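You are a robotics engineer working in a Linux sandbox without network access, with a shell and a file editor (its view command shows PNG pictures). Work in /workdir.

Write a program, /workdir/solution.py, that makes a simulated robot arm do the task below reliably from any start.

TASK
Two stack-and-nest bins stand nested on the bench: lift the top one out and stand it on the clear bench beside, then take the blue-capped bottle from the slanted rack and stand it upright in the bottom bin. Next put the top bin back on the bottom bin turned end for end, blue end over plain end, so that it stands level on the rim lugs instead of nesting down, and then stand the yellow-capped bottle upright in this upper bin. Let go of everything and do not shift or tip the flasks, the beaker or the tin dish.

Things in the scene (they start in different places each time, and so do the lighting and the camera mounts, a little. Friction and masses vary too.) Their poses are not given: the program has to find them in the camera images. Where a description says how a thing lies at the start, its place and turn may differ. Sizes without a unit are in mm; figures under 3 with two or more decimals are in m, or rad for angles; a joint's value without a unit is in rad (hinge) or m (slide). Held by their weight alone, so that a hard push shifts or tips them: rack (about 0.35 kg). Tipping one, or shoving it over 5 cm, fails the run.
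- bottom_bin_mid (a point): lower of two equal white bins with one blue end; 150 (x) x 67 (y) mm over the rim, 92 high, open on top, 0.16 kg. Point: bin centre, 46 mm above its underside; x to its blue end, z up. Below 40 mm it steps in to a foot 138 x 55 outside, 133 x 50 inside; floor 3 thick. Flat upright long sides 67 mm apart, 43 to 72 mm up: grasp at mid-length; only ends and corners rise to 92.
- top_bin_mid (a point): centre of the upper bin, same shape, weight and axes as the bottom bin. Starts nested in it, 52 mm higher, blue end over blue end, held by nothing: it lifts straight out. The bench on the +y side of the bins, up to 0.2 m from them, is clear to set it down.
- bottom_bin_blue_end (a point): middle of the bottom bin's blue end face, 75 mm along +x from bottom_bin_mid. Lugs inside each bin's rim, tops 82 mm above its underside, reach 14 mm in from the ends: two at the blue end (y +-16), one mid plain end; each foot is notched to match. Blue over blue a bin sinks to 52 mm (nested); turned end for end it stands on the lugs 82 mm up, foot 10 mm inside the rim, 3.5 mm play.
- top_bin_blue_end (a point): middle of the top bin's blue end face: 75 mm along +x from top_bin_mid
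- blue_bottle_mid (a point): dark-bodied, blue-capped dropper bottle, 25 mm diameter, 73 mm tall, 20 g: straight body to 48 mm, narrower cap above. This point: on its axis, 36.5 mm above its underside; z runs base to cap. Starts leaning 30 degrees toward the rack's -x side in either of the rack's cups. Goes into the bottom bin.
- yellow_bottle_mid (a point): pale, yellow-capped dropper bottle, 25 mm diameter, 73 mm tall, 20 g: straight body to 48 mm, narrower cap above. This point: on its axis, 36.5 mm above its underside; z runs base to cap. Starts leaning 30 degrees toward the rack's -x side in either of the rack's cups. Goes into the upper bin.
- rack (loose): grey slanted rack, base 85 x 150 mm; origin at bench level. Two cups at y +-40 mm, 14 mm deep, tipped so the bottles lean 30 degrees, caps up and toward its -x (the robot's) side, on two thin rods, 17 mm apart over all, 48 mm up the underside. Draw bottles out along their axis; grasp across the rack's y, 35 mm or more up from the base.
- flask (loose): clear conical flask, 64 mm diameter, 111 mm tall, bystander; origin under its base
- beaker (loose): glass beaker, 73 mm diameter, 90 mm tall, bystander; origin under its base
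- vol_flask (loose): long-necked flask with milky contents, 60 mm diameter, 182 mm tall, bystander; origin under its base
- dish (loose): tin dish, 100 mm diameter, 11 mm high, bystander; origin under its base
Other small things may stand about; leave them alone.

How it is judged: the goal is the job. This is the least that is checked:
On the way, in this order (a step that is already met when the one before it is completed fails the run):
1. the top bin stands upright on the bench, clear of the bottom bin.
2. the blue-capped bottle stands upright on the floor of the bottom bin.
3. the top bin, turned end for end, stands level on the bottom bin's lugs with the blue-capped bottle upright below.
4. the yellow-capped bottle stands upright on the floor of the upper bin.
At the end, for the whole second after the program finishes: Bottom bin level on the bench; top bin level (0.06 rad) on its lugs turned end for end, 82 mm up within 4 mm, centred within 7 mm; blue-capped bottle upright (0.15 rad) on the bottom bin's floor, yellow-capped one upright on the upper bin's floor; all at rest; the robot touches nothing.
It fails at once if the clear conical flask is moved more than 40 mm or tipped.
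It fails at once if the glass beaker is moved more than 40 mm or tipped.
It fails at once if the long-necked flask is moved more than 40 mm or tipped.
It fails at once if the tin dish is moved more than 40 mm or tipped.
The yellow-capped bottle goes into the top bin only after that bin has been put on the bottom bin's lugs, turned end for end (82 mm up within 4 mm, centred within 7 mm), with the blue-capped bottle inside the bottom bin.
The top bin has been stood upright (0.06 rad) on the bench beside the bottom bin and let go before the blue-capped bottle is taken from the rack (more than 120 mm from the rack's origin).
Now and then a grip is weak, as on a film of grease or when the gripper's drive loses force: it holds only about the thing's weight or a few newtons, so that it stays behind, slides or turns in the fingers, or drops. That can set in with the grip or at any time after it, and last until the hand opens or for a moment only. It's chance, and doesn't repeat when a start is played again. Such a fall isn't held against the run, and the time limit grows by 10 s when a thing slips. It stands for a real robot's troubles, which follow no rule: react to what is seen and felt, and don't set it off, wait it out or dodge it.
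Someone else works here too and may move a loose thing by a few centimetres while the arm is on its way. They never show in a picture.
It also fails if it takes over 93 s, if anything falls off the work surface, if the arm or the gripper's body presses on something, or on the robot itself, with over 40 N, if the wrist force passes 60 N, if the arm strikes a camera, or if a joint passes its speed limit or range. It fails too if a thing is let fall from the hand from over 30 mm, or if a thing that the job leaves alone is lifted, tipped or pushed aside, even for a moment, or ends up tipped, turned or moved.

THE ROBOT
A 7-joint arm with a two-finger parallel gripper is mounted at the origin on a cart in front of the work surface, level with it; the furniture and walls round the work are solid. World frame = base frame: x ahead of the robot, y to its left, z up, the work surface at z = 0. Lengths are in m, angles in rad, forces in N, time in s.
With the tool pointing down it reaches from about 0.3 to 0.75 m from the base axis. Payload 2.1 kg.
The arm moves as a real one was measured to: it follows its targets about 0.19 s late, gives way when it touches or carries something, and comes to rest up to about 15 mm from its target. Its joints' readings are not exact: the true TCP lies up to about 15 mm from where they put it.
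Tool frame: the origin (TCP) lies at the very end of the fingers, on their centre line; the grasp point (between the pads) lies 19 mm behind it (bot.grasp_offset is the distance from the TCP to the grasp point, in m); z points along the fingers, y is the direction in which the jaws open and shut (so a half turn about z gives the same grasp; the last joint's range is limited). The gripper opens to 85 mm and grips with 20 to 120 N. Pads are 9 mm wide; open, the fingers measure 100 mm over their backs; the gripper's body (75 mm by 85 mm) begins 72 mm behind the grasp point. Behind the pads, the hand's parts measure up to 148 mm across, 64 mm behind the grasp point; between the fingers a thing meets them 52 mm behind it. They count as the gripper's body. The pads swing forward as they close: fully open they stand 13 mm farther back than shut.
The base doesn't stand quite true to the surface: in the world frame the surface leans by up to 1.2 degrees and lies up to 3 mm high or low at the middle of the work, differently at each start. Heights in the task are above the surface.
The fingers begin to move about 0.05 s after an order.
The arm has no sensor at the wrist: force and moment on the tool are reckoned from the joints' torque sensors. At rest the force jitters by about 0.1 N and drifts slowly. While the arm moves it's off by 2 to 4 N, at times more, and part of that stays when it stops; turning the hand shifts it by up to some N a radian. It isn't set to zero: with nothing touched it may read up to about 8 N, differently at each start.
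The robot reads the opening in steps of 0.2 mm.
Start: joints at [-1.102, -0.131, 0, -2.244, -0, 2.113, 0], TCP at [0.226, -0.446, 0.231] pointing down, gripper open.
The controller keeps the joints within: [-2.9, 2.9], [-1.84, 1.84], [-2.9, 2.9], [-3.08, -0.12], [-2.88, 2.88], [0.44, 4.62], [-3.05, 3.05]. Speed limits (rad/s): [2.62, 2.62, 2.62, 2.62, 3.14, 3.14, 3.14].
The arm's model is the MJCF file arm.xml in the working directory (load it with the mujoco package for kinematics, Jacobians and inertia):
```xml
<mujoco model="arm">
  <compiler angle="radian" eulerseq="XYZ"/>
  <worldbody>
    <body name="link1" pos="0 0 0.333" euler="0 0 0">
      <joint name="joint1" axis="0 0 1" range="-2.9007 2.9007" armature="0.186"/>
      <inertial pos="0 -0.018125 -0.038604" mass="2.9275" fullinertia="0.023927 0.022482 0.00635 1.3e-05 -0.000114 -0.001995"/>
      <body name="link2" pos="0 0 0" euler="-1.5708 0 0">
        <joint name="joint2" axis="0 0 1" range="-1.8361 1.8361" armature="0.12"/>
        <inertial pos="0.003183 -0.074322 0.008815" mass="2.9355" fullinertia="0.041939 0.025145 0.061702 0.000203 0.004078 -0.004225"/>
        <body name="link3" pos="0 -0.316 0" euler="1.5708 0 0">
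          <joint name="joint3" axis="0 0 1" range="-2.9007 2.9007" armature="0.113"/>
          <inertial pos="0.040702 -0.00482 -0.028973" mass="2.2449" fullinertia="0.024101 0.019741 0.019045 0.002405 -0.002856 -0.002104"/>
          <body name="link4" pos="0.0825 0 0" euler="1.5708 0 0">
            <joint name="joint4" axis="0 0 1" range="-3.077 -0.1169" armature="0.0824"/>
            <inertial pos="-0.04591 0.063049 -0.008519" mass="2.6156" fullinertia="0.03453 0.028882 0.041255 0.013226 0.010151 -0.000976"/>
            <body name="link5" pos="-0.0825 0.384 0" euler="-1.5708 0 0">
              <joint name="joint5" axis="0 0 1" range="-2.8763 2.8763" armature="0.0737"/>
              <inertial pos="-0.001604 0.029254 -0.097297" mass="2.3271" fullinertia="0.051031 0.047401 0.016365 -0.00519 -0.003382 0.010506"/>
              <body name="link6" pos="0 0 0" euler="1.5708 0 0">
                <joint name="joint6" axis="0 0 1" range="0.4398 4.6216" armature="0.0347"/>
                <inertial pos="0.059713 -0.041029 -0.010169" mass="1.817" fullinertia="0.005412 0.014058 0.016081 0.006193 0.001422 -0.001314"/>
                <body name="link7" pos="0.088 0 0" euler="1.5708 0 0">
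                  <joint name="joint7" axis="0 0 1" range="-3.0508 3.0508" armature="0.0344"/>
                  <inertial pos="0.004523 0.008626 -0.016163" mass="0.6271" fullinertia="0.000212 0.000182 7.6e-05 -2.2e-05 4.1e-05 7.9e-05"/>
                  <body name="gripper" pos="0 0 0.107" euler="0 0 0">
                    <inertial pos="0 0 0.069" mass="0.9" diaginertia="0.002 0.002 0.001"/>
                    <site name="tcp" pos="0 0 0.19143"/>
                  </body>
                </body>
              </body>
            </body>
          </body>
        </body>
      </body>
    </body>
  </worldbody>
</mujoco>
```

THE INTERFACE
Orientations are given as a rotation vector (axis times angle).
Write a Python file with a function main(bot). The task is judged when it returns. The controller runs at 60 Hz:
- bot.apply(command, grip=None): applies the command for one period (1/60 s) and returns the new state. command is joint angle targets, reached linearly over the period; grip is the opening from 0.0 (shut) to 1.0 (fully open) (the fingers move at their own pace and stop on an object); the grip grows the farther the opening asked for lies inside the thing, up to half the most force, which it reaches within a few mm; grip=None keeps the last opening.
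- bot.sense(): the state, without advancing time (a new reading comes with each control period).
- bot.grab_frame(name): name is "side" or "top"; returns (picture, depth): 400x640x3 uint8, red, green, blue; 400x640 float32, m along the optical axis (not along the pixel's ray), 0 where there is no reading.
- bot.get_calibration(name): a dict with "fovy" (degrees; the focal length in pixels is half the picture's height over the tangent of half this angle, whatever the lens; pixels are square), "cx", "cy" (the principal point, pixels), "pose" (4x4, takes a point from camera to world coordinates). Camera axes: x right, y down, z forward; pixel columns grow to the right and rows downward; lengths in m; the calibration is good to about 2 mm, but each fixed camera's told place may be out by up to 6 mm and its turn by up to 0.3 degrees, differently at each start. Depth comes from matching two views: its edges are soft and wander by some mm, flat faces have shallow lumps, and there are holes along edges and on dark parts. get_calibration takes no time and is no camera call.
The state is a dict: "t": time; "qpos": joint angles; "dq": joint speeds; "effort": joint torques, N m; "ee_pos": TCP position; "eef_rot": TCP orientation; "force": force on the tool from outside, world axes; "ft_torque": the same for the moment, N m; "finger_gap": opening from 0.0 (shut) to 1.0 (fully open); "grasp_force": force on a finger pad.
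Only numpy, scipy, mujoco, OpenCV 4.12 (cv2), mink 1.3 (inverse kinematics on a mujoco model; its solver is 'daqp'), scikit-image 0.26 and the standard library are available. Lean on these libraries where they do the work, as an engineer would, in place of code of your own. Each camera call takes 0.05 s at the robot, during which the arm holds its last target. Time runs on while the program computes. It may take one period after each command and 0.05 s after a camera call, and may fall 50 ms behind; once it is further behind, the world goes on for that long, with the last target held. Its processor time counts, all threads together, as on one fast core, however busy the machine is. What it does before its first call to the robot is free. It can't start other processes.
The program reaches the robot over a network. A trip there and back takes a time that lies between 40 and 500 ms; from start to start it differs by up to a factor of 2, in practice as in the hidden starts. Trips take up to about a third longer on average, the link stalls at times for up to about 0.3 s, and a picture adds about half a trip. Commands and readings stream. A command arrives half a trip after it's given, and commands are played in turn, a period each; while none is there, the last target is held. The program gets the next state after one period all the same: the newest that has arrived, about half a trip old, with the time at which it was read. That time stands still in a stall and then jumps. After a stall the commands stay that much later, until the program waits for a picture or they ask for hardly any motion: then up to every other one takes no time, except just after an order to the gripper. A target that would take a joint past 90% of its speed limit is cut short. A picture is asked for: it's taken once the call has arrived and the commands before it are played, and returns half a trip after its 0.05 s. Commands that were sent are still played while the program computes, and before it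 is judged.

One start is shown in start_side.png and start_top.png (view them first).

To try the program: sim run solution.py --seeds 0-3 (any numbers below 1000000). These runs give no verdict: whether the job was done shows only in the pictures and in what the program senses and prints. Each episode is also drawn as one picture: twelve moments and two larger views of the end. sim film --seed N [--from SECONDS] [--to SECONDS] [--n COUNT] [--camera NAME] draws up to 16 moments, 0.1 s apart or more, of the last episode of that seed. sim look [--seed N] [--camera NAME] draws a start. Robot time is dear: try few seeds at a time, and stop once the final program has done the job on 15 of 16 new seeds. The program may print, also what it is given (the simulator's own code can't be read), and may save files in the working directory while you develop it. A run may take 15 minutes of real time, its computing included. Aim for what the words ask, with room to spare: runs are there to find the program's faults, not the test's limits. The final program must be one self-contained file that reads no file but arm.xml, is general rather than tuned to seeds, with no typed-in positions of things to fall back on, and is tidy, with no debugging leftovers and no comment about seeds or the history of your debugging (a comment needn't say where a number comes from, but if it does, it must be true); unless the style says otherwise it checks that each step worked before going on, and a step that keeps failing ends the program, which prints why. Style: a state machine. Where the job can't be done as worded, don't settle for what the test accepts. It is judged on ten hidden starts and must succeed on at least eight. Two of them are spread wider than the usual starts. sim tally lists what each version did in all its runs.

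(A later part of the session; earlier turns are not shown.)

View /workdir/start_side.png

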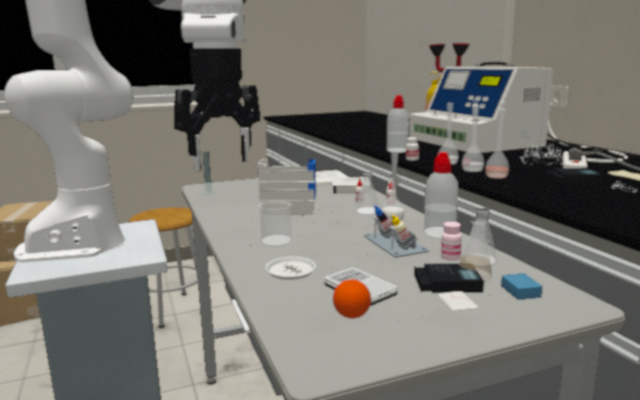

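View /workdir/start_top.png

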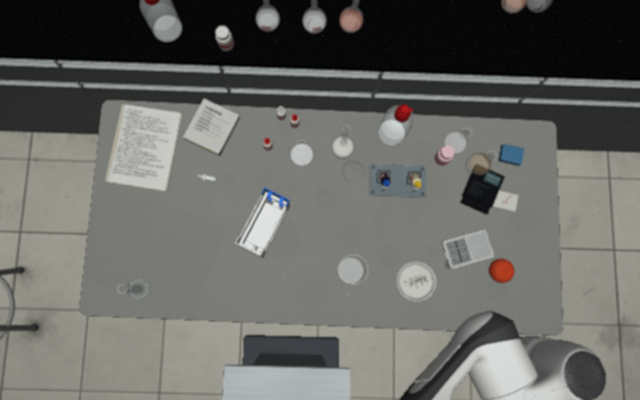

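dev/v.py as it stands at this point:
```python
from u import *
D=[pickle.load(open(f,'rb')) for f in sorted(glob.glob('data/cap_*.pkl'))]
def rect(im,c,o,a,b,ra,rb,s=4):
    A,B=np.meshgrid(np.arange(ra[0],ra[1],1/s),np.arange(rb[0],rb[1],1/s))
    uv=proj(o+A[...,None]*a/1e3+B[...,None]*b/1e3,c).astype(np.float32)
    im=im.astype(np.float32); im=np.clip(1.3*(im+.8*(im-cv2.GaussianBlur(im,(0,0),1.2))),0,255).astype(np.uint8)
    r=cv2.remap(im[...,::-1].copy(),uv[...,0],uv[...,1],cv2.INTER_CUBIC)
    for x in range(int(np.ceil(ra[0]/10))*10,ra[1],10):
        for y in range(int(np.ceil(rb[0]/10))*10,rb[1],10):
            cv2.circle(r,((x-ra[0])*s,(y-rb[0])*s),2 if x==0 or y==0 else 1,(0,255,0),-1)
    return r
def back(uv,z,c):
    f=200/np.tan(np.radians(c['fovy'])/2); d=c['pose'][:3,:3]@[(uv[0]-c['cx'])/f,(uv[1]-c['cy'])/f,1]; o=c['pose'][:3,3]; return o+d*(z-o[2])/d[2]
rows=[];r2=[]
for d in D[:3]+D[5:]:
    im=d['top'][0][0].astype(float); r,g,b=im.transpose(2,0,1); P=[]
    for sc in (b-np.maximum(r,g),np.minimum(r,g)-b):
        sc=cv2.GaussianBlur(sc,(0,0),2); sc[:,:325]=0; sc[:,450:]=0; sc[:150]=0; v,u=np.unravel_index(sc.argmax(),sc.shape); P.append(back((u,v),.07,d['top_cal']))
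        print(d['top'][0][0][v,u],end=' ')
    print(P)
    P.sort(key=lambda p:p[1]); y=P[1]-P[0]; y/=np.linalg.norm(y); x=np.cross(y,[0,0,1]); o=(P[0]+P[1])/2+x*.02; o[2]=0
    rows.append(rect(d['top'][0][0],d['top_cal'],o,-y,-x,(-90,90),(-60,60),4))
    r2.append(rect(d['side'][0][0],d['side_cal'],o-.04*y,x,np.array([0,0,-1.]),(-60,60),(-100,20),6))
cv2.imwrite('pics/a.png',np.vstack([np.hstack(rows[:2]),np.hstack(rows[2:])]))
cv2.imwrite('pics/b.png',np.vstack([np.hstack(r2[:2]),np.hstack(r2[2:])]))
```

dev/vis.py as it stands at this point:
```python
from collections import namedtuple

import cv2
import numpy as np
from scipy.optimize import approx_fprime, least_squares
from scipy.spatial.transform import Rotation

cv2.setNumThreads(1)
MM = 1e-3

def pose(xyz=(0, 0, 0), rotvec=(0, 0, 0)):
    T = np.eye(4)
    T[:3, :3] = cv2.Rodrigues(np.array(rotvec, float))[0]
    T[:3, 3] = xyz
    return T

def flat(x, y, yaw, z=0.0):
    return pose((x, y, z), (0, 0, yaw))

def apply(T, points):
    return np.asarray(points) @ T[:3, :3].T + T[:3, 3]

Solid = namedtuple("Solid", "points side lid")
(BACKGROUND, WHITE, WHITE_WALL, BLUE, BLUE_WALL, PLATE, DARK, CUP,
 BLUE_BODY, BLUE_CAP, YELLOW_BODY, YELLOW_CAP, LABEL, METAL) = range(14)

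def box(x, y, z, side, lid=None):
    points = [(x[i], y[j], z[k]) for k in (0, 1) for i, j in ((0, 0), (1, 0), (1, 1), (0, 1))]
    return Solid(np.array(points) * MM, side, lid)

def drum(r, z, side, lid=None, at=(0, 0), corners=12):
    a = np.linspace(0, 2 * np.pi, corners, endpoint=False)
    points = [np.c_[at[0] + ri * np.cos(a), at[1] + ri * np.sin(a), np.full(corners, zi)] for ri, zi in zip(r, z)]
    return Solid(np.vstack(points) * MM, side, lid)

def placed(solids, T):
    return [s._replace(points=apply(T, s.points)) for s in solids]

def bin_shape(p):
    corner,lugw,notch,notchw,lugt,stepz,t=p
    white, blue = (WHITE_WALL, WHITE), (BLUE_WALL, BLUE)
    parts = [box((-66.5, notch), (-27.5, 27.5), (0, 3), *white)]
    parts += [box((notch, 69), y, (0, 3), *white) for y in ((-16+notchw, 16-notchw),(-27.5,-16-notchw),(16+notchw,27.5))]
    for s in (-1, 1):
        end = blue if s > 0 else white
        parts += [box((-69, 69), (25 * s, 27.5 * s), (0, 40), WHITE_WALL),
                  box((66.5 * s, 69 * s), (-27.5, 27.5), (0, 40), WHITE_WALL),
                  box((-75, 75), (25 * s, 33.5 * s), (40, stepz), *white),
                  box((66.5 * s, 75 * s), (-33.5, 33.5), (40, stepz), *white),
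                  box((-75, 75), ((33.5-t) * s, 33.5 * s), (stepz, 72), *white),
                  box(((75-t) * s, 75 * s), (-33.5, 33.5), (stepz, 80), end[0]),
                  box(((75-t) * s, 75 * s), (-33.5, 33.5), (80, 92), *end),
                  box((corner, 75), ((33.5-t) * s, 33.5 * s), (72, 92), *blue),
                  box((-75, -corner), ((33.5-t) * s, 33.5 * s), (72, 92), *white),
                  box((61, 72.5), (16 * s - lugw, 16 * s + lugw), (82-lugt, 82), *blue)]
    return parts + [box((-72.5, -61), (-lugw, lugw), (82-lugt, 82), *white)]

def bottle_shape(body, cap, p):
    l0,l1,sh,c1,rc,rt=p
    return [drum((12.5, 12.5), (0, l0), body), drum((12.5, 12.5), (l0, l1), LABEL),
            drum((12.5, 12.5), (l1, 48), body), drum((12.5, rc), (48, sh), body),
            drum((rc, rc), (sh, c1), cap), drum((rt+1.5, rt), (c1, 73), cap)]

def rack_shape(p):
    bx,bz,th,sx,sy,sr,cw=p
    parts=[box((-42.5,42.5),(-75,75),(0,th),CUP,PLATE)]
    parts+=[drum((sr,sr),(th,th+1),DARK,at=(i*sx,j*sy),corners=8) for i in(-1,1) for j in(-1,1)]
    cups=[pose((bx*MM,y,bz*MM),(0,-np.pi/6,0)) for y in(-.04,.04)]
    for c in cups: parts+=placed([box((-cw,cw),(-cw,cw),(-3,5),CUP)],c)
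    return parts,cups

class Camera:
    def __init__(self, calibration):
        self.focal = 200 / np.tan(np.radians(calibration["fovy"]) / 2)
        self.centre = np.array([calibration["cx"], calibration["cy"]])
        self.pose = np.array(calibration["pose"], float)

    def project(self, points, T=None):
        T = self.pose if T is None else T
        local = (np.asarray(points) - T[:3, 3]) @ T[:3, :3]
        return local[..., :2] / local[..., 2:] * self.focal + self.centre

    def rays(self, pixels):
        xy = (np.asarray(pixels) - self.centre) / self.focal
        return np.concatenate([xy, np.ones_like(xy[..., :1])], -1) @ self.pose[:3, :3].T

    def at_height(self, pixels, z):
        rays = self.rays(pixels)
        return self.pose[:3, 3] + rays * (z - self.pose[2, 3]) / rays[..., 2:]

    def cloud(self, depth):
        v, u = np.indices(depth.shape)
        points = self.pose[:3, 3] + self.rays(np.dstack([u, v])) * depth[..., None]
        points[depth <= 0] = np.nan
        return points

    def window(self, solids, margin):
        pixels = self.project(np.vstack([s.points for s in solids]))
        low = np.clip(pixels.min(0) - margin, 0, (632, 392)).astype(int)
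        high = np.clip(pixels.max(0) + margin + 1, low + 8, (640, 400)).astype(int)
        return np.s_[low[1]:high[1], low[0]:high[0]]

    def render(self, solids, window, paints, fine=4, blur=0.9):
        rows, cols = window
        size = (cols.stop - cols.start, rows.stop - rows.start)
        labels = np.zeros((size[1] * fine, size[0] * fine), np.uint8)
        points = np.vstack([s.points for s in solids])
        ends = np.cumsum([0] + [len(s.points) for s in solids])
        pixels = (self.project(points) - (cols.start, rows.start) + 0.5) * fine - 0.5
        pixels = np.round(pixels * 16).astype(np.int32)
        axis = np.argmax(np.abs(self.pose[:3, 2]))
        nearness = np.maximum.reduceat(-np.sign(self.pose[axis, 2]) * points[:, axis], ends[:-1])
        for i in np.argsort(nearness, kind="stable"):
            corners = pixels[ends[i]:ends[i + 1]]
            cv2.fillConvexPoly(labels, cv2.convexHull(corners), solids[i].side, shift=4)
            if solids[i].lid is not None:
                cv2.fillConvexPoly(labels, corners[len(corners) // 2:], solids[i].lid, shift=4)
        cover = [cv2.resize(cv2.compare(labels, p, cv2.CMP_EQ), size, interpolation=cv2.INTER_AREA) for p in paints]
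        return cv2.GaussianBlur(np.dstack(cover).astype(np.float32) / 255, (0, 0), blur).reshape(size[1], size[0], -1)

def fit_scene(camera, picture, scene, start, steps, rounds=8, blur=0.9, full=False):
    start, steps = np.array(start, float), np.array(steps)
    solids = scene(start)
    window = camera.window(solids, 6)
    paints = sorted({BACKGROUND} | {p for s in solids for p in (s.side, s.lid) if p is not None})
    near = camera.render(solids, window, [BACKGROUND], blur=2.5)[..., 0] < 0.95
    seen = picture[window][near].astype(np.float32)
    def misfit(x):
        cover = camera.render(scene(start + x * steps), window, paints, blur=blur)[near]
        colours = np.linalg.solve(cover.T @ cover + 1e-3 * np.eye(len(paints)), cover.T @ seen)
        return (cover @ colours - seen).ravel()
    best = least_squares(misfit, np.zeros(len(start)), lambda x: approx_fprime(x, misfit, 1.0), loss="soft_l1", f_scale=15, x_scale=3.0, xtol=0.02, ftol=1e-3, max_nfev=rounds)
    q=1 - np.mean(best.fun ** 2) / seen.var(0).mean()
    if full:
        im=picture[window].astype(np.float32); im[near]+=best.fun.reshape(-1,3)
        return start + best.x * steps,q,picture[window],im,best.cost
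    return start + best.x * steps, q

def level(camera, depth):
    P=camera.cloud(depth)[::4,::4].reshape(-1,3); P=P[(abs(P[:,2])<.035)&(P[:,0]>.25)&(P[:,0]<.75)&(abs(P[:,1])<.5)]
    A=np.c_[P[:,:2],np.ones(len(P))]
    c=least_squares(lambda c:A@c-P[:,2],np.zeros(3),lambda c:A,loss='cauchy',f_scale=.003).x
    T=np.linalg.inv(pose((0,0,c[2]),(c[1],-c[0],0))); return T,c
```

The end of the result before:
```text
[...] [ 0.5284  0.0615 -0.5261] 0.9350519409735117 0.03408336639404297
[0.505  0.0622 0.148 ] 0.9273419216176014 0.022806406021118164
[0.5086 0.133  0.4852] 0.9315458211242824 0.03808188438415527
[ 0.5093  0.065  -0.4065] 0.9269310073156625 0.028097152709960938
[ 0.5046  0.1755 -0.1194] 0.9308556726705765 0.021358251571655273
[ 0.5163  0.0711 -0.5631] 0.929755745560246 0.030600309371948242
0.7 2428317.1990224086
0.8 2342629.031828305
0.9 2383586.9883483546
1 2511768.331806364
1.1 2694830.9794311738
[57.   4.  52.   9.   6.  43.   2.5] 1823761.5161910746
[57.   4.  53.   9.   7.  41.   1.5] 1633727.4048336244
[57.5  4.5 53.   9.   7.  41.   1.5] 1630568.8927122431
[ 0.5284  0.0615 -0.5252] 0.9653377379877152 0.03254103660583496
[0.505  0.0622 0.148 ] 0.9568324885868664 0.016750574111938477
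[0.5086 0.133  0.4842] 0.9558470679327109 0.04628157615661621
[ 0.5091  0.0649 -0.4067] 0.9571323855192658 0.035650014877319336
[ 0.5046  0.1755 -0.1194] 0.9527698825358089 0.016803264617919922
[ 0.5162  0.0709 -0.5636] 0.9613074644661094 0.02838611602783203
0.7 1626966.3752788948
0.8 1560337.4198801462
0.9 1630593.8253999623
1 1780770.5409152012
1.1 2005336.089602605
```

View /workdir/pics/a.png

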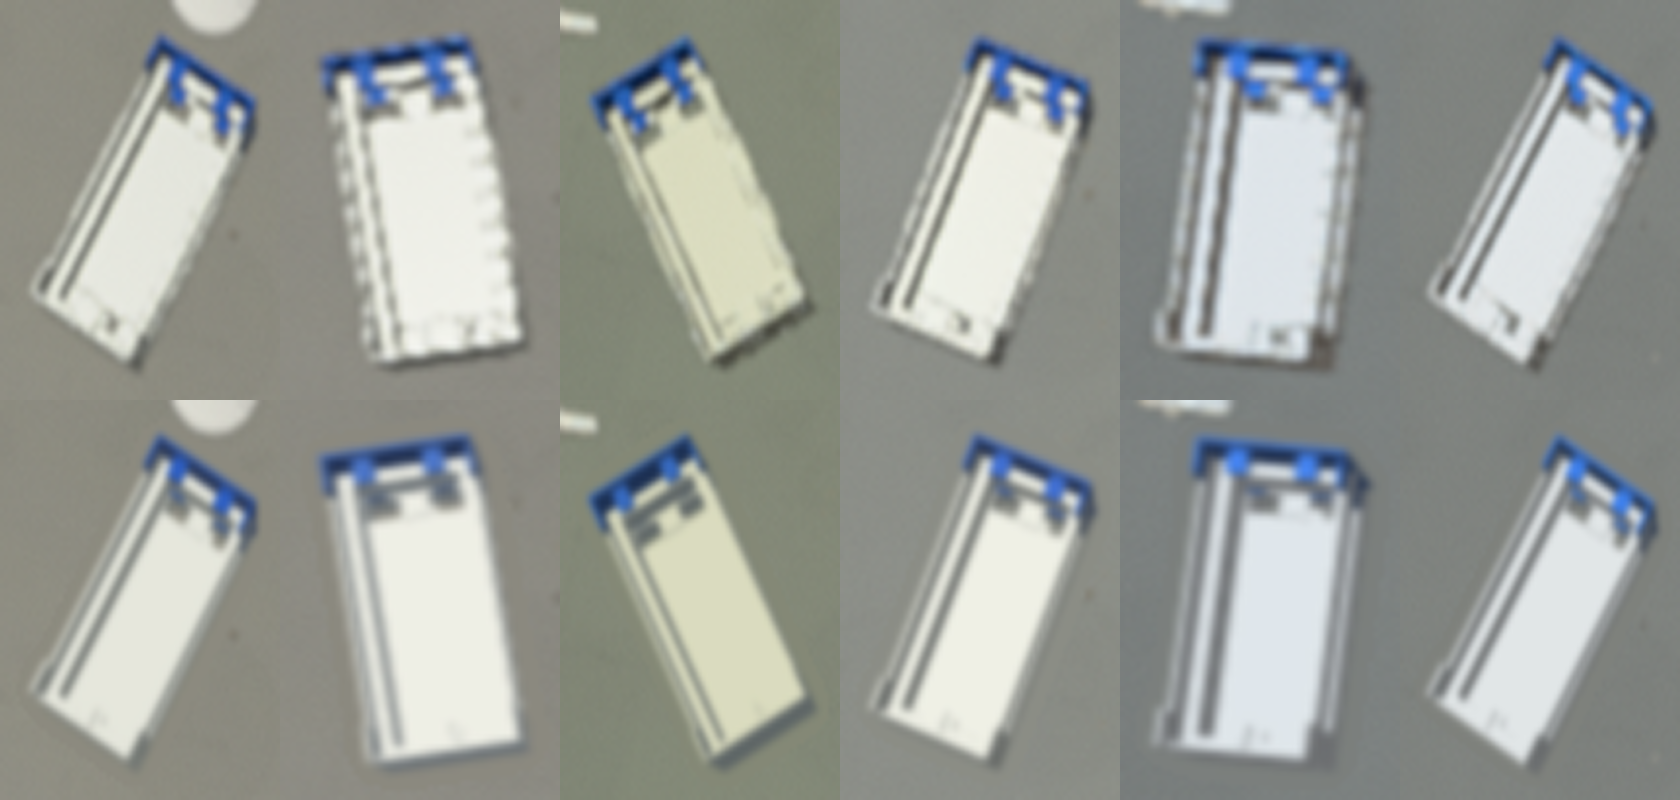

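```bash
cd /workdir; sed -i 's/blur=0.9/blur=0.8/g' dev/vis.py; cat > dev/fitrack.py <<'E'
from vis import *; import pickle,glob,time
np.set_printoptions(precision=4,suppress=True,linewidth=200)
D=[pickle.load(open(f,'rb')) for f in sorted(glob.glob('data/cap_*.pkl'))]
cams=[];X=[];Y=[];O=[]
for d in D:
    c=Camera(d['top_cal']); T,pl=level(c,d['top'][0][1]); c.pose=T@c.pose; s=Camera(d['side_cal']); s.pose=T@s.pose; cams.append((c,s))
    im=d['top'][0][0].astype(float); r,g,b=im.transpose(2,0,1); P=[]
    for sc in (b-np.maximum(r,g),np.minimum(r,g)-b):
        sc=cv2.GaussianBlur(sc,(0,0),2); sc[:,:325]=0; sc[:,450:]=0; sc[:150]=0; v,u=np.unravel_index(sc.argmax(),sc.shape); P.append(c.at_height((u,v),.07))
    y=P[1]-P[0]; O.append(y[1]>0); y*=np.sign(y[1])/np.linalg.norm(y); x=np.cross(y,[0,0,1]); X.append(np.r_[((P[0]+P[1])/2+x*.017)[:2],np.arctan2(x[1],x[0])]); Y.append(np.zeros(2))
def run(p,show=False):
    R,cups=rack_shape(p[:7]); tot=0; o=[]
    b=bottle_shape(BLUE_BODY,BLUE_CAP,p[7:]); y=bottle_shape(YELLOW_BODY,YELLOW_CAP,p[7:])
    for i,(d,(c,s)) in enumerate(zip(D,cams)):
        t=time.time(); B=R+placed(b,cups[1-O[i]])+placed(y,cups[int(O[i])])
        x,q,a,b_,cost=fit_scene(c,d['top'][0][0],lambda x:placed(B,flat(*x)),X[i],(.001,.001,.015),12,.8,True); tot+=cost
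        x2,q2,a2,b2,cost=fit_scene(s,d['side'][0][0],lambda z:placed(B,flat(x[0]+z[0],x[1],x[2],z[1])),Y[i],(.001,.001),12,.8,True); tot+=cost
        if show: X[i]=x; Y[i]=x2; print(x,q,x2,q2,time.time()-t); o.append(np.vstack([cv2.resize(k[...,::-1].astype(np.uint8),(280,220),interpolation=2) for k in(a,np.clip(b_,0,255),a2,np.clip(b2,0,255))]))
    if show: cv2.imwrite('pics/a.png',np.hstack(o))
    return tot
p=np.array([15,17,4,34,66.5,3,16, 12,35,52,64,9,3.]); run(p,1); run(p,1); best=run(p)
for st in (2,1,1,.5):
  for k in range(len(p)):
    for s in(1,-1):
        while True:
            p2=p.copy(); p2[k]+=s*st; c=run(p2)
            if c<best: best,p=c,p2
            else: break
  print(p,best)
run(p,1)
E
OMP_NUM_THREADS=1 python dev/fitrack.py
```

View /workdir/pics/a.png

```text
[ 0.6233 -0.2269 -0.2437] 0.8570942152562343 [-0.0059  0.0027] 0.6214853329349951 0.12069845199584961
[ 0.5715 -0.2749 -0.0441] 0.7800080802116218 [-0.0046 -0.008 ] 0.4891928885074939 0.1065521240234375
[ 0.5707 -0.2677  0.1159] 0.7788121592656692 [ 0.011  -0.0066] 0.6638712956094 0.09556031227111816
[ 0.5267 -0.2634 -0.3791] 0.8249000663894128 [-0.0048 -0.0051] 0.6829804952594394 0.08031082153320312
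[ 0.5439 -0.2193 -0.2743] 0.8091701703034905 [-0.0031  0.0033] 0.6543560339943664 0.07274746894836426
[ 0.6436 -0.181   0.0802] 0.7789366799818497 [0.0038 0.0001] 0.5059593847005015 0.07277417182922363
[ 0.6233 -0.2269 -0.2457] 0.8582334993727626 [-0.0064  0.0034] 0.6101643850017964 0.061536312103271484
[ 0.5715 -0.2749 -0.0441] 0.7800448961819846 [-0.0013 -0.0133] 0.579675922262074 0.050720930099487305
[ 0.5706 -0.2677  0.1143] 0.7794124425793775 [ 0.011  -0.0066] 0.6578364471372546 0.033673763275146484
[ 0.5259 -0.2632 -0.3694] 0.8328062082618413 [-0.0048 -0.0051] 0.6882845171304397 0.0760347843170166
[ 0.5439 -0.2193 -0.2743] 0.8091483118943966 [-0.0031  0.0033] 0.6482899406986466 0.03090214729309082
[ 0.6434 -0.181   0.0826] 0.7797603419664896 [ 0.0044 -0.    ] 0.5148243661758594 0.04480433464050293
[ 9.  15.   0.  34.  66.5  5.  18.   6.  35.  52.  62.   7.   5. ] 4723104.253259135
[ 9.  16.  -1.  35.  66.5  5.  17.   6.  33.  52.  64.   7.   4. ] 4653581.685785238
[ 8.  17.  -1.  34.  66.5  5.  17.   6.  32.  51.  64.   7.   4. ] 4623952.77438815
[ 8.  17.5 -1.  34.5 66.5  5.  18.   6.  32.  51.  64.   7.   4. ] 4620984.193363177
[ 0.6287 -0.2287 -0.2412] 0.9173368506080634 [-0.0062  0.0035] 0.6481271546760387 0.052431583404541016
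[ 0.5746 -0.2762 -0.078 ] 0.874530281546595 [ 0.0011 -0.0137] 0.6842019268870333 0.06535506248474121
[ 0.5735 -0.2685  0.0755] 0.8578671782746843 [ 0.013  -0.0066] 0.6905252242371294 0.04600834846496582
[ 0.5305 -0.2653 -0.3562] 0.8965717299599419 [-0.0037 -0.0047] 0.7388732009183566 0.06972813606262207
[ 0.5474 -0.2207 -0.2723] 0.8984328623842142 [-0.0021  0.0047] 0.6954671039211582 0.05268549919128418
[ 0.6473 -0.1815  0.0525] 0.8804857376190487 [ 0.0057 -0.0002] 0.5730196752180843 0.03850507736206055
```

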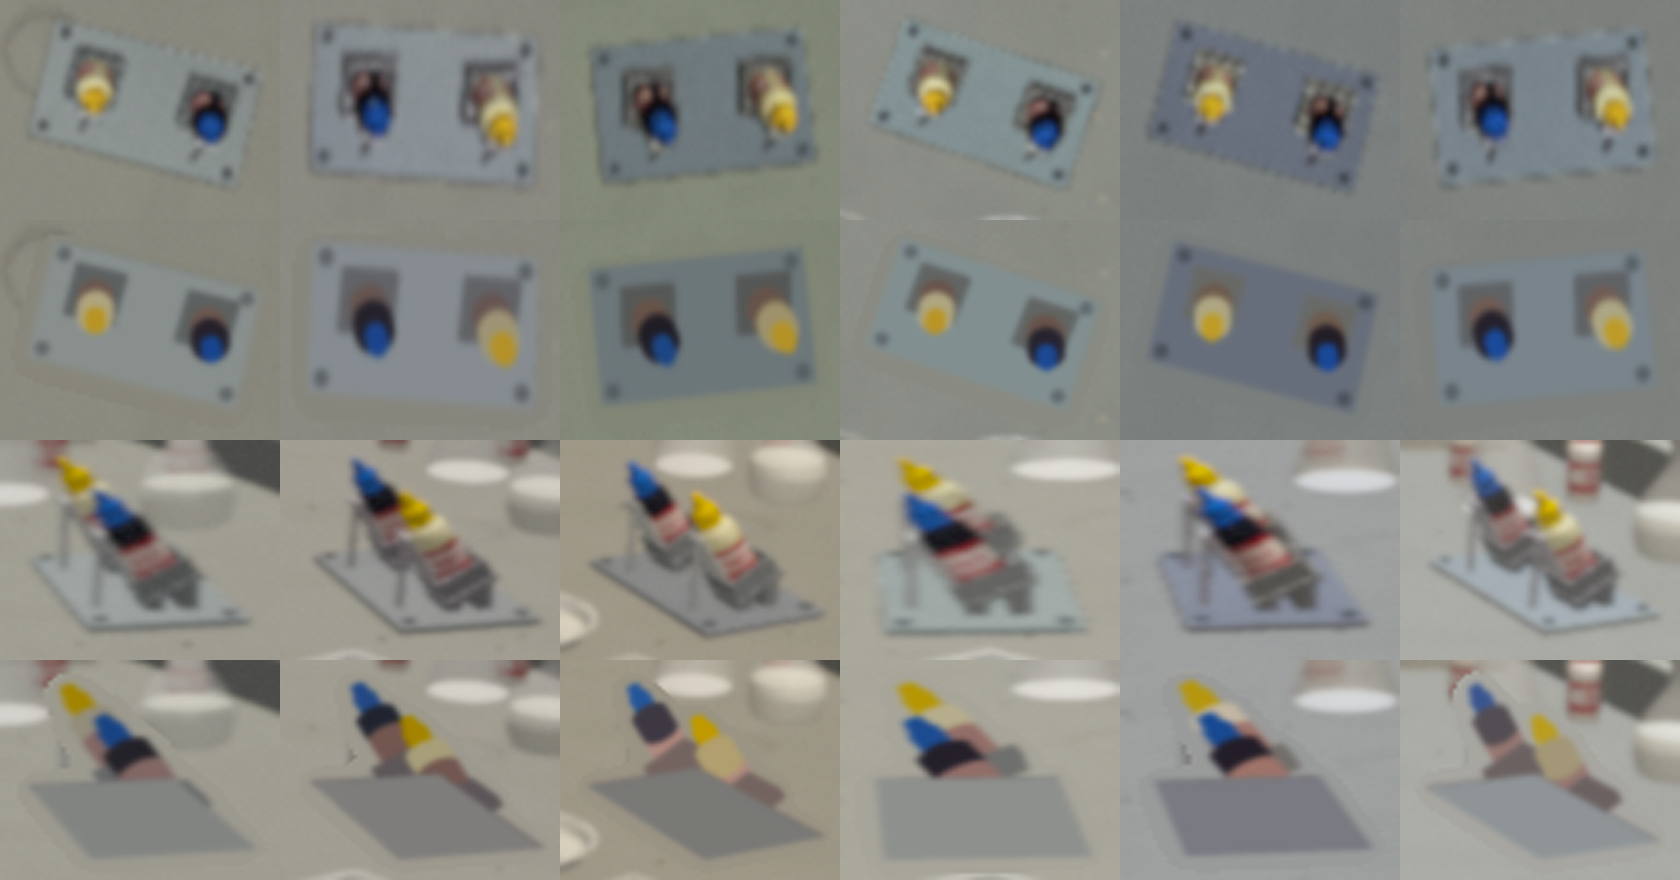

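```bash
cd /workdir; python - <<'E'
s=open('dev/vis.py').read()
s=s.replace('''        axis = np.argmax(np.abs(self.pose[:3, 2]))
        nearness = np.maximum.reduceat(-np.sign(self.pose[axis, 2]) * points[:, axis], ends[:-1])
''','''        if self.pose[2, 2] < -0.7:
            nearness = np.maximum.reduceat(points[:, 2], ends[:-1])
        else:
            nearness = np.minimum.reduceat(-points @ self.pose[:3, 2], ends[:-1])
''')
s=s.replace("l0,l1,sh,c1,rc,rt=p","l0,l1,sh,c1,rc,rt,top,b1=p").replace("(c1, 73), cap","(c1, top), cap").replace("(l1, 48), body), drum((12.5, rc), (48, sh)","(l1, b1), body), drum((12.5, rc), (b1, sh)")
s=s.replace("bx,bz,th,sx,sy,sr,cw=p","bx,bz,th,sx,sy,sr,cw,lean,cd=p").replace("-np.pi/6,0))","-np.radians(lean),0))").replace("(-3,5),CUP)","(-3,cd),CUP)")
open('dev/vis.py','w').write(s)
s=open('dev/fitrack.py').read()
s=s.replace("p[:7]","p[:9]").replace("p[7:]","p[9:]").replace("[15,17,4,34,66.5,3,16, 12,35,52,64,9,3.]","[9,19,3,34,66.5,3,17,30,10, 8,33,52,64,8,3.,73,48]")
open('dev/fitrack.py','w').write(s)
E
OMP_NUM_THREADS=1 python dev/fitrack.py | tail -10
```

View /workdir/pics/a.png

```text
[ 7.  17.   3.  34.  66.5  5.  17.  30.  14.   0.  39.  54.  64.   8.   3.  75.  38. ] 2701624.545031947
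[ 8.  16.   3.  34.  66.5  4.  17.  29.  13.   0.  38.  54.  64.   8.   3.  74.  38. ] 2658311.0481491736
[ 8.  16.   3.  34.  66.5  4.  17.  29.  13.   0.  38.  54.  64.   7.   3.  74.  38. ] 2654725.4190701516
[ 7.  16.   3.  34.  66.5  4.  17.  29.  13.5  0.  38.  54.  64.   7.5  2.5 74.5 38. ] 2635823.9133608225
[ 0.6294 -0.2287 -0.2465] 0.9331673509833259 [-0.0076  0.0067] 0.859951370014602 0.04517793655395508
[ 0.5753 -0.2761 -0.0744] 0.8882863123691451 [ 0.0006 -0.0116] 0.8627146271976667 0.05238699913024902
[ 0.5741 -0.2684  0.077 ] 0.8736966714283148 [ 0.0131 -0.0062] 0.843497846332083 0.049562931060791016
[ 0.5312 -0.2655 -0.3564] 0.920839871980076 [-0.0046 -0.0028] 0.8956310417754821 0.0567173957824707
[ 0.5478 -0.2209 -0.271 ] 0.8958841337330645 [-0.003   0.0062] 0.813031404632528 0.06424474716186523
[ 0.648  -0.1813  0.051 ] 0.8954434898541083 [0.0067 0.0011] 0.8038883153409944 0.03857541084289551
```

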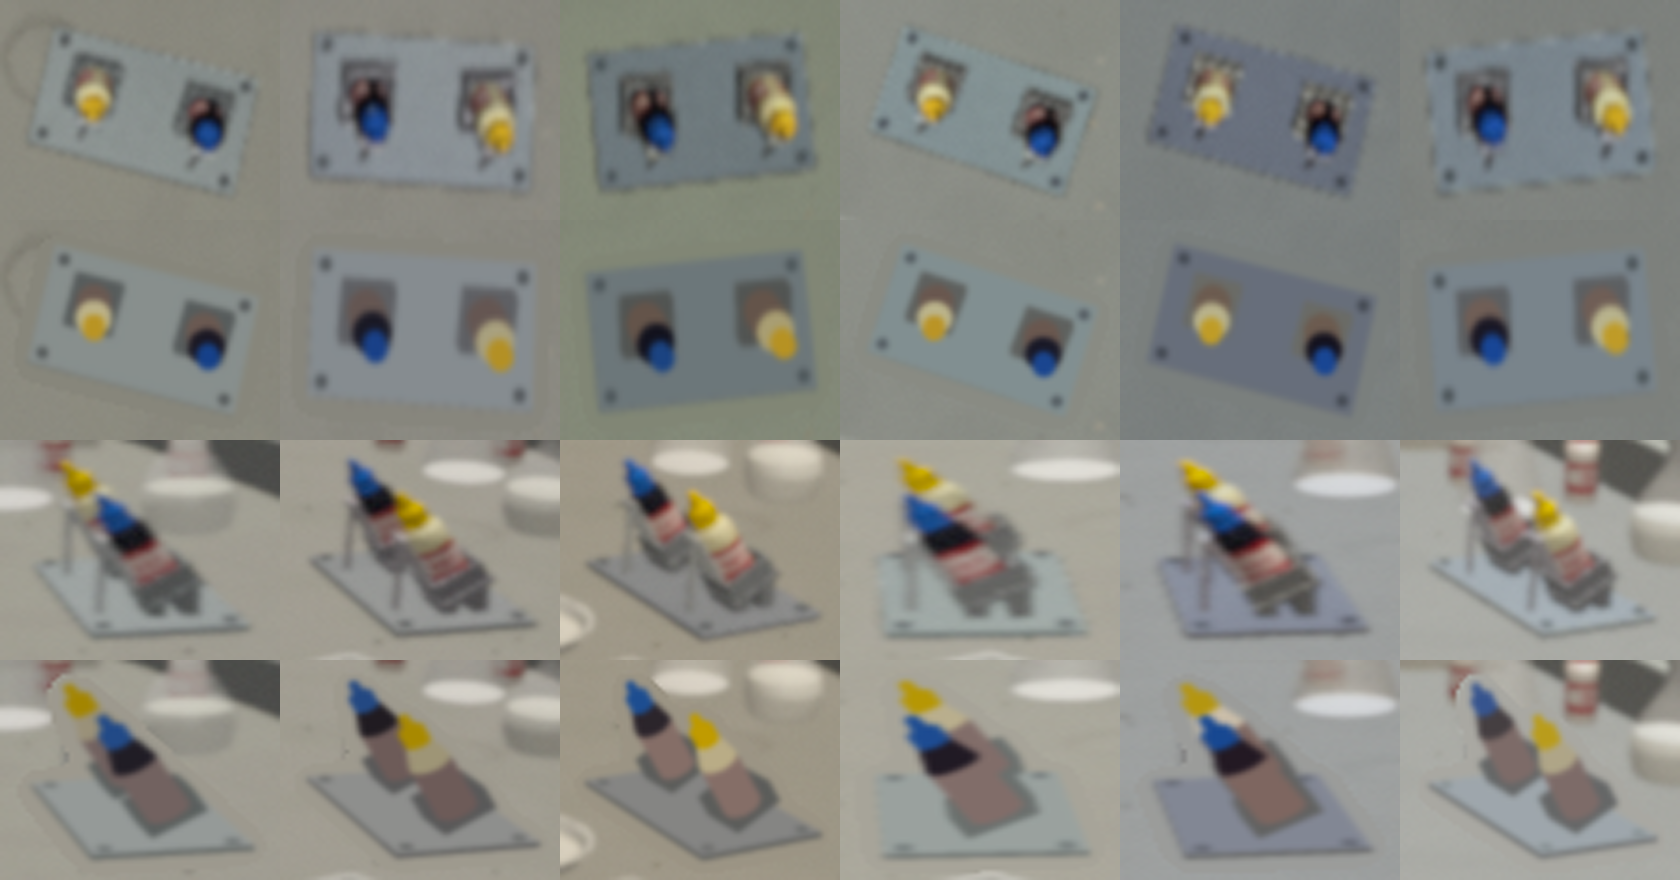

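```bash
cd /workdir; cat >> dev/vis.py <<'E'

def link(a, b, thick, wide, paint):
    a, b = np.array(a, float), np.array(b, float)
    n = np.array([b[1] - a[1], a[0] - b[0]]) * thick / 2 / np.linalg.norm(b - a)
    points = [(i * w / 2, *(end + j * n)) for end, w in zip((a, b), wide) for i in (-1, 1) for j in (-1, 1)]
    return Solid(np.array(points) * MM, paint, None)

def hand_shape(p):
    (r,z0,z1, px,py,pz, qx,qy,qz, a1,a2,a3,a4,at,aw, b1,b2,b3,b4,bt,bw1,bw2, c1,ct,cw, dz,dt, fz, ft)=p
    parts=[drum((r,r),(z0,z1),DARK,corners=16), box((-px,px),(-py,py),(z1,pz),DARK), box((-qx,qx),(-qy,qy),(pz,qz),DARK)]
    for s in(-1,1):
        parts+=[link((a1*s,a2),(a3*s,a4),at,(aw,aw),DARK), link((b1*s,b2),(b3*s,b4),bt,(bw1,bw2),DARK),
                link((a3*s,a4-4),(46*s,c1),ct,(cw,cw),DARK), link((30*s,dz),(a1*s,dz),dt,(12,12),DARK),
                link((51*s,c1),(51*s,fz),ft,(13,13),DARK), box((-8,8),(42.5*s,49*s),(-70,-34),METAL)]
    return parts

def best_shift(camera, solids, paint, amount, weight, reach):
    rows, cols = window = camera.window(solids, 4)
    cover = camera.render(solids, window, [paint])[..., 0]
    def around(image):
        padded = cv2.copyMakeBorder(image.astype(np.float32), *[reach] * 4, cv2.BORDER_CONSTANT)
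        return padded[rows.start:rows.stop + 2 * reach, cols.start:cols.stop + 2 * reach]
    overlap = cv2.matchTemplate(around(amount * weight), cover, cv2.TM_CCORR)
    expected = cv2.matchTemplate(around(weight), cover ** 2, cv2.TM_CCORR)
    score = 2 * overlap - expected
    v, u = np.add(np.unravel_index(score[1:-1, 1:-1].argmax(), (2 * reach - 1,) * 2), 1)
    bend = np.array([score[v, u - 1] + score[v, u + 1], score[v - 1, u] + score[v + 1, u]]) - 2 * score[v, u]
    slope = np.array([score[v, u + 1] - score[v, u - 1], score[v + 1, u] - score[v - 1, u]]) / 2
    return np.array([u, v]) - reach - slope / np.minimum(bend,-1e-6), overlap[v, u] / (expected[v, u]+1e-6), score[v,u], -bend
def grey(p): return cv2.cvtColor(p,cv2.COLOR_RGB2GRAY).astype(np.float32)
def darkness(picture, empty):
    now, before = grey(picture), grey(empty)
    before *= np.median(now[::8,::8] / (before[::8,::8]+1))
    contrast = np.clip(before - 20, 1, None)
    return np.clip((before - now) / contrast, 0, 1), np.clip(contrast / 100,0,1) ** 2
E
cat > dev/fithand.py <<'E'
from vis import *; import pickle,glob,time,base
np.set_printoptions(precision=2,suppress=True,linewidth=200)
E=pickle.load(open('data/E1.pkl','rb')); S=E['shots']; C={n:Camera(E['cal'][n]) for n in('top','side')}
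def FK(q):
    p,R=base.fk(q); T=np.eye(4); T[:3,:3]=R; T[:3,3]=p; return T
empty={'top':S[0]['top'][0],'side':np.median([s['side'][0] for s in (S[0],S[16],S[14],S[7],S[9])],0).astype(np.uint8)}
e=np.stack([s['side'][0] for s in (S[0],S[16],S[14],S[7],S[9],S[4])]); empty['side']=np.sort(e,0)[3]
use=[(i,'side') for i in(0,1,2,3,4,5,6,7,8,13,14,16)]+[(i,'top') for i in(5,6,7,8,9,10)]
maps={k:darkness(S[k[0]][k[1]][0],empty[k[1]]) for k in use}
sig=np.r_[np.full(7,.005),np.tile([.003]*3+[.003]*3,2),.02]
def model(x,n,q):
    x=x*sig; k=7 if n=='top' else 13
    return np.linalg.inv(pose(x[k:k+3],x[k+3:k+6])) , FK(q+x[:7])
def Tcam(x,n,q):
    D,T=model(x,n,q); return C[n].pose@D@np.linalg.inv(C[n].pose)@T
def run(p,x,show=False):
    H=hand_shape(p); tot=0; obs=[]; o=[]
    for i,n in use:
        q=S[i]['s']['qpos']; T=Tcam(x,n,q); sol=placed(H,T)
        sh,ql,sc,bend=best_shift(C[n],sol,DARK,*maps[i,n],14 if not x.any() else 4); tot+=sc*(np.linalg.norm(T[:3,3]-C[n].pose[:3,3]))**2
        obs.append((n,q,np.array([0,0,-.12]),C[n].project(apply(T,[0,0,-.12]))+sh))
        if show:
            print(i,n,sh,'%.2f'%ql,bend); w=C[n].window(sol,6); im=S[i][n][0][w].copy(); im[...,0]=C[n].render(sol,w,[DARK])[...,0]*120+im[...,0]*.6; o.append(cv2.resize(im[...,::-1],(270,360),interpolation=2))
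    if show: cv2.imwrite('pics/a.png',np.vstack([np.hstack(o[k:k+6]) for k in(0,6,12)]))
    return tot,obs
def discs(x):
    obs=[]
    for i in(1,2,3,4,12,13,14):
        q=S[i]['s']['qpos']; T=Tcam(x,'top',q); g=grey(S[i]['top'][0]); z=-375+x[19]*20
        r=[(best_shift(C['top'],placed([drum((r,r),(z,z),DARK,corners=24)],T),DARK,np.clip((125-g)/45,0,1),np.ones_like(g),14),r) for r in np.arange(33,44,.5)]
        (sh,ql,sc,b),r=max(r,key=lambda k:k[0][2]); print('disc',i,sh,ql,r)
        obs.append(('top',q,None,C['top'].project(apply(T,[0,0,z*MM]))+sh))
    return obs
def cal(obs,x):
    def f(x): return np.r_[np.concatenate([(C[n].project(apply(Tcam(x,n,q),pt if pt is not None else [0,0,-.375+x[19]*.02]))-uv)/.25 for n,q,pt,uv in obs]),x]
    r=least_squares(f,x,loss='soft_l1'); print('res',r.fun[:-20].reshape(-1,2).T*.25,'\nx',r.x*sig*1e3); return r.x
p=np.array([36,-190,-145, 13,38,-115, 17,30,-93, 63,-136,69,-78,10,26, 18,-120,52,-80,10,38,28, -76,10,22, -127,12, -41,3.])
x=np.zeros(20)
for it in range(4):
    x=cal(run(p,x)[1]+discs(x),x); best=run(p,x)[0]
    for k in range(len(p)):
        for s in(1,-1):
            while True:
                p2=p.copy(); p2[k]+=s*(2 if it==0 else 1); c=run(p2,x)[0]
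                if c>best+.2: best,p=c,p2
                else: break
    print(list(p.astype(int).tolist()),best)
x=cal(run(p,x)[1]+discs(x),x); run(p,x,1)
E
time OMP_NUM_THREADS=1 python dev/fithand.py | tail -45
```

View /workdir/pics/a.png

```text
x [  4.21  -2.12   1.36  -6.58  13.66 -10.5    0.     1.32  -5.61  -7.7   -3.05   3.94   2.88  -1.51  -5.12   2.    -0.02  -4.14   2.69  -4.92]
[33, -182, -145, 8, 36, -115, 3, 33, -92, 61, -133, 68, -82, 9, 22, 8, -122, 49, -82, 9, 36, 24, -73, 7, 21, -127, 5, -39, 3] 22972.923154730717
disc 1 [-0.   -0.25] 1.009174 33.0
disc 2 [0.14 0.13] 1.0026958 33.0
disc 3 [0.13 0.11] 1.0021673 33.0
disc 4 [0.12 0.13] 1.0026078 33.0
disc 12 [-3.86  1.25] 0.9990683 34.0
disc 13 [-0.19  0.05] 0.9992981 34.0
disc 14 [ 0.1  -0.32] 0.9926894 34.0
res [[      0.03      -0.18       0.14      -0.09       0.01      -0.08       0.03       0.22      -0.41       0.09       0.02       0.02       3.98       0.         0.01      -0.21 5617190.61
       -2.54      -0.01      -0.13      -0.12      -0.11       3.82       0.15      -0.12]
 [     -0.33       1.54       1.13       0.3        0.23      -0.28      -0.42      -0.48      -0.36       0.38      -0.14       0.09       1.3        0.79       0.         9.48      -0.72
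       -0.74       0.17      -0.09      -0.08      -0.1       -1.27      -0.07       0.24]] 
x [  4.37  -1.19   1.4   -6.28  13.87 -10.73   0.     1.43  -4.54  -5.61  -1.88   3.66   2.14  -1.38  -4.34   2.45   0.21  -4.13   2.2   -2.44]
[33, -182, -145, 8, 36, -114, 3, 32, -92, 61, -133, 68, -81, 9, 22, 9, -122, 48, -82, 9, 36, 24, -73, 8, 20, -127, 5, -39, 3] 22936.368060726338
disc 1 [ 0.02 -0.16] 1.0102919 33.0
disc 2 [0.13 0.09] 1.0034294 33.0
disc 3 [0.13 0.09] 1.0034606 33.0
disc 4 [0.12 0.11] 1.0034807 33.0
disc 12 [-3.81  1.26] 0.99962795 34.0
disc 13 [-0.15  0.06] 1.0005921 34.0
disc 14 [ 0.13 -0.24] 0.9937263 34.0
res [[      0.03      -0.15       0.11      -0.09      -0.        -0.05       0.05       0.23      -0.35       0.06       0.02       0.01       3.8       -0.        -0.02      -0.17 4757998.39
       -2.55      -0.01      -0.12      -0.12      -0.11       3.79       0.14      -0.11]
 [     -0.24       1.47       1.08       0.31       0.24      -0.33      -0.45      -0.49      -0.36       0.35      -0.14       0.07       1.37       0.79      -0.         9.84      -0.62
       -0.62       0.17      -0.09      -0.09      -0.11      -1.26      -0.06       0.27]] 
x [  3.79  -0.5    1.56  -6.4   14.04 -10.35  -0.     1.58  -5.16  -7.25  -2.23   3.76   2.4   -1.73  -3.87   2.15   0.21  -3.73   2.02  -4.35]
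0 side [-0.02  0.25] 1.00 [102.5   47.84]
1 side [ 0.21 -1.47] 0.99 [51.97 19.21]
2 side [-0.11 -1.08] 0.98 [39.09 23.68]
3 side [ 0.1 -0.3] 0.98 [45.64 27.5 ]
4 side [ 0.01 -0.25] 0.97 [62.08 38.79]
5 side [0.05 0.31] 0.95 [34.36 27.96]
6 side [-0.08  0.44] 0.90 [26.29 31.68]
7 side [-0.26  0.48] 0.89 [17.83 36.7 ]
8 side [0.32 0.34] 0.97 [65.62 65.71]
13 side [-0.07 -0.37] 0.98 [41.59 21.88]
14 side [-0.02  0.13] 0.98 [46.73 22.96]
16 side [ 0.02 -0.14] 0.95 [65.4  15.11]
5 top [-3.79 -1.37] 0.31 [ 5.66 23.8 ]
6 top [-0.01 -0.82] 0.64 [38.95 38.68]
7 top [0.02 0.01] 0.91 [75.63 53.91]
8 top [ 0.16 -9.33] 0.60 [49.    2.34]
9 top [-5901553.5         0.63] 0.58 [-4.57 47.77]
10 top [2.57 0.61] 0.76 [ 4.7  52.27]

real	0m11.306s
user	0m11.001s
sys	0m0.139s
```

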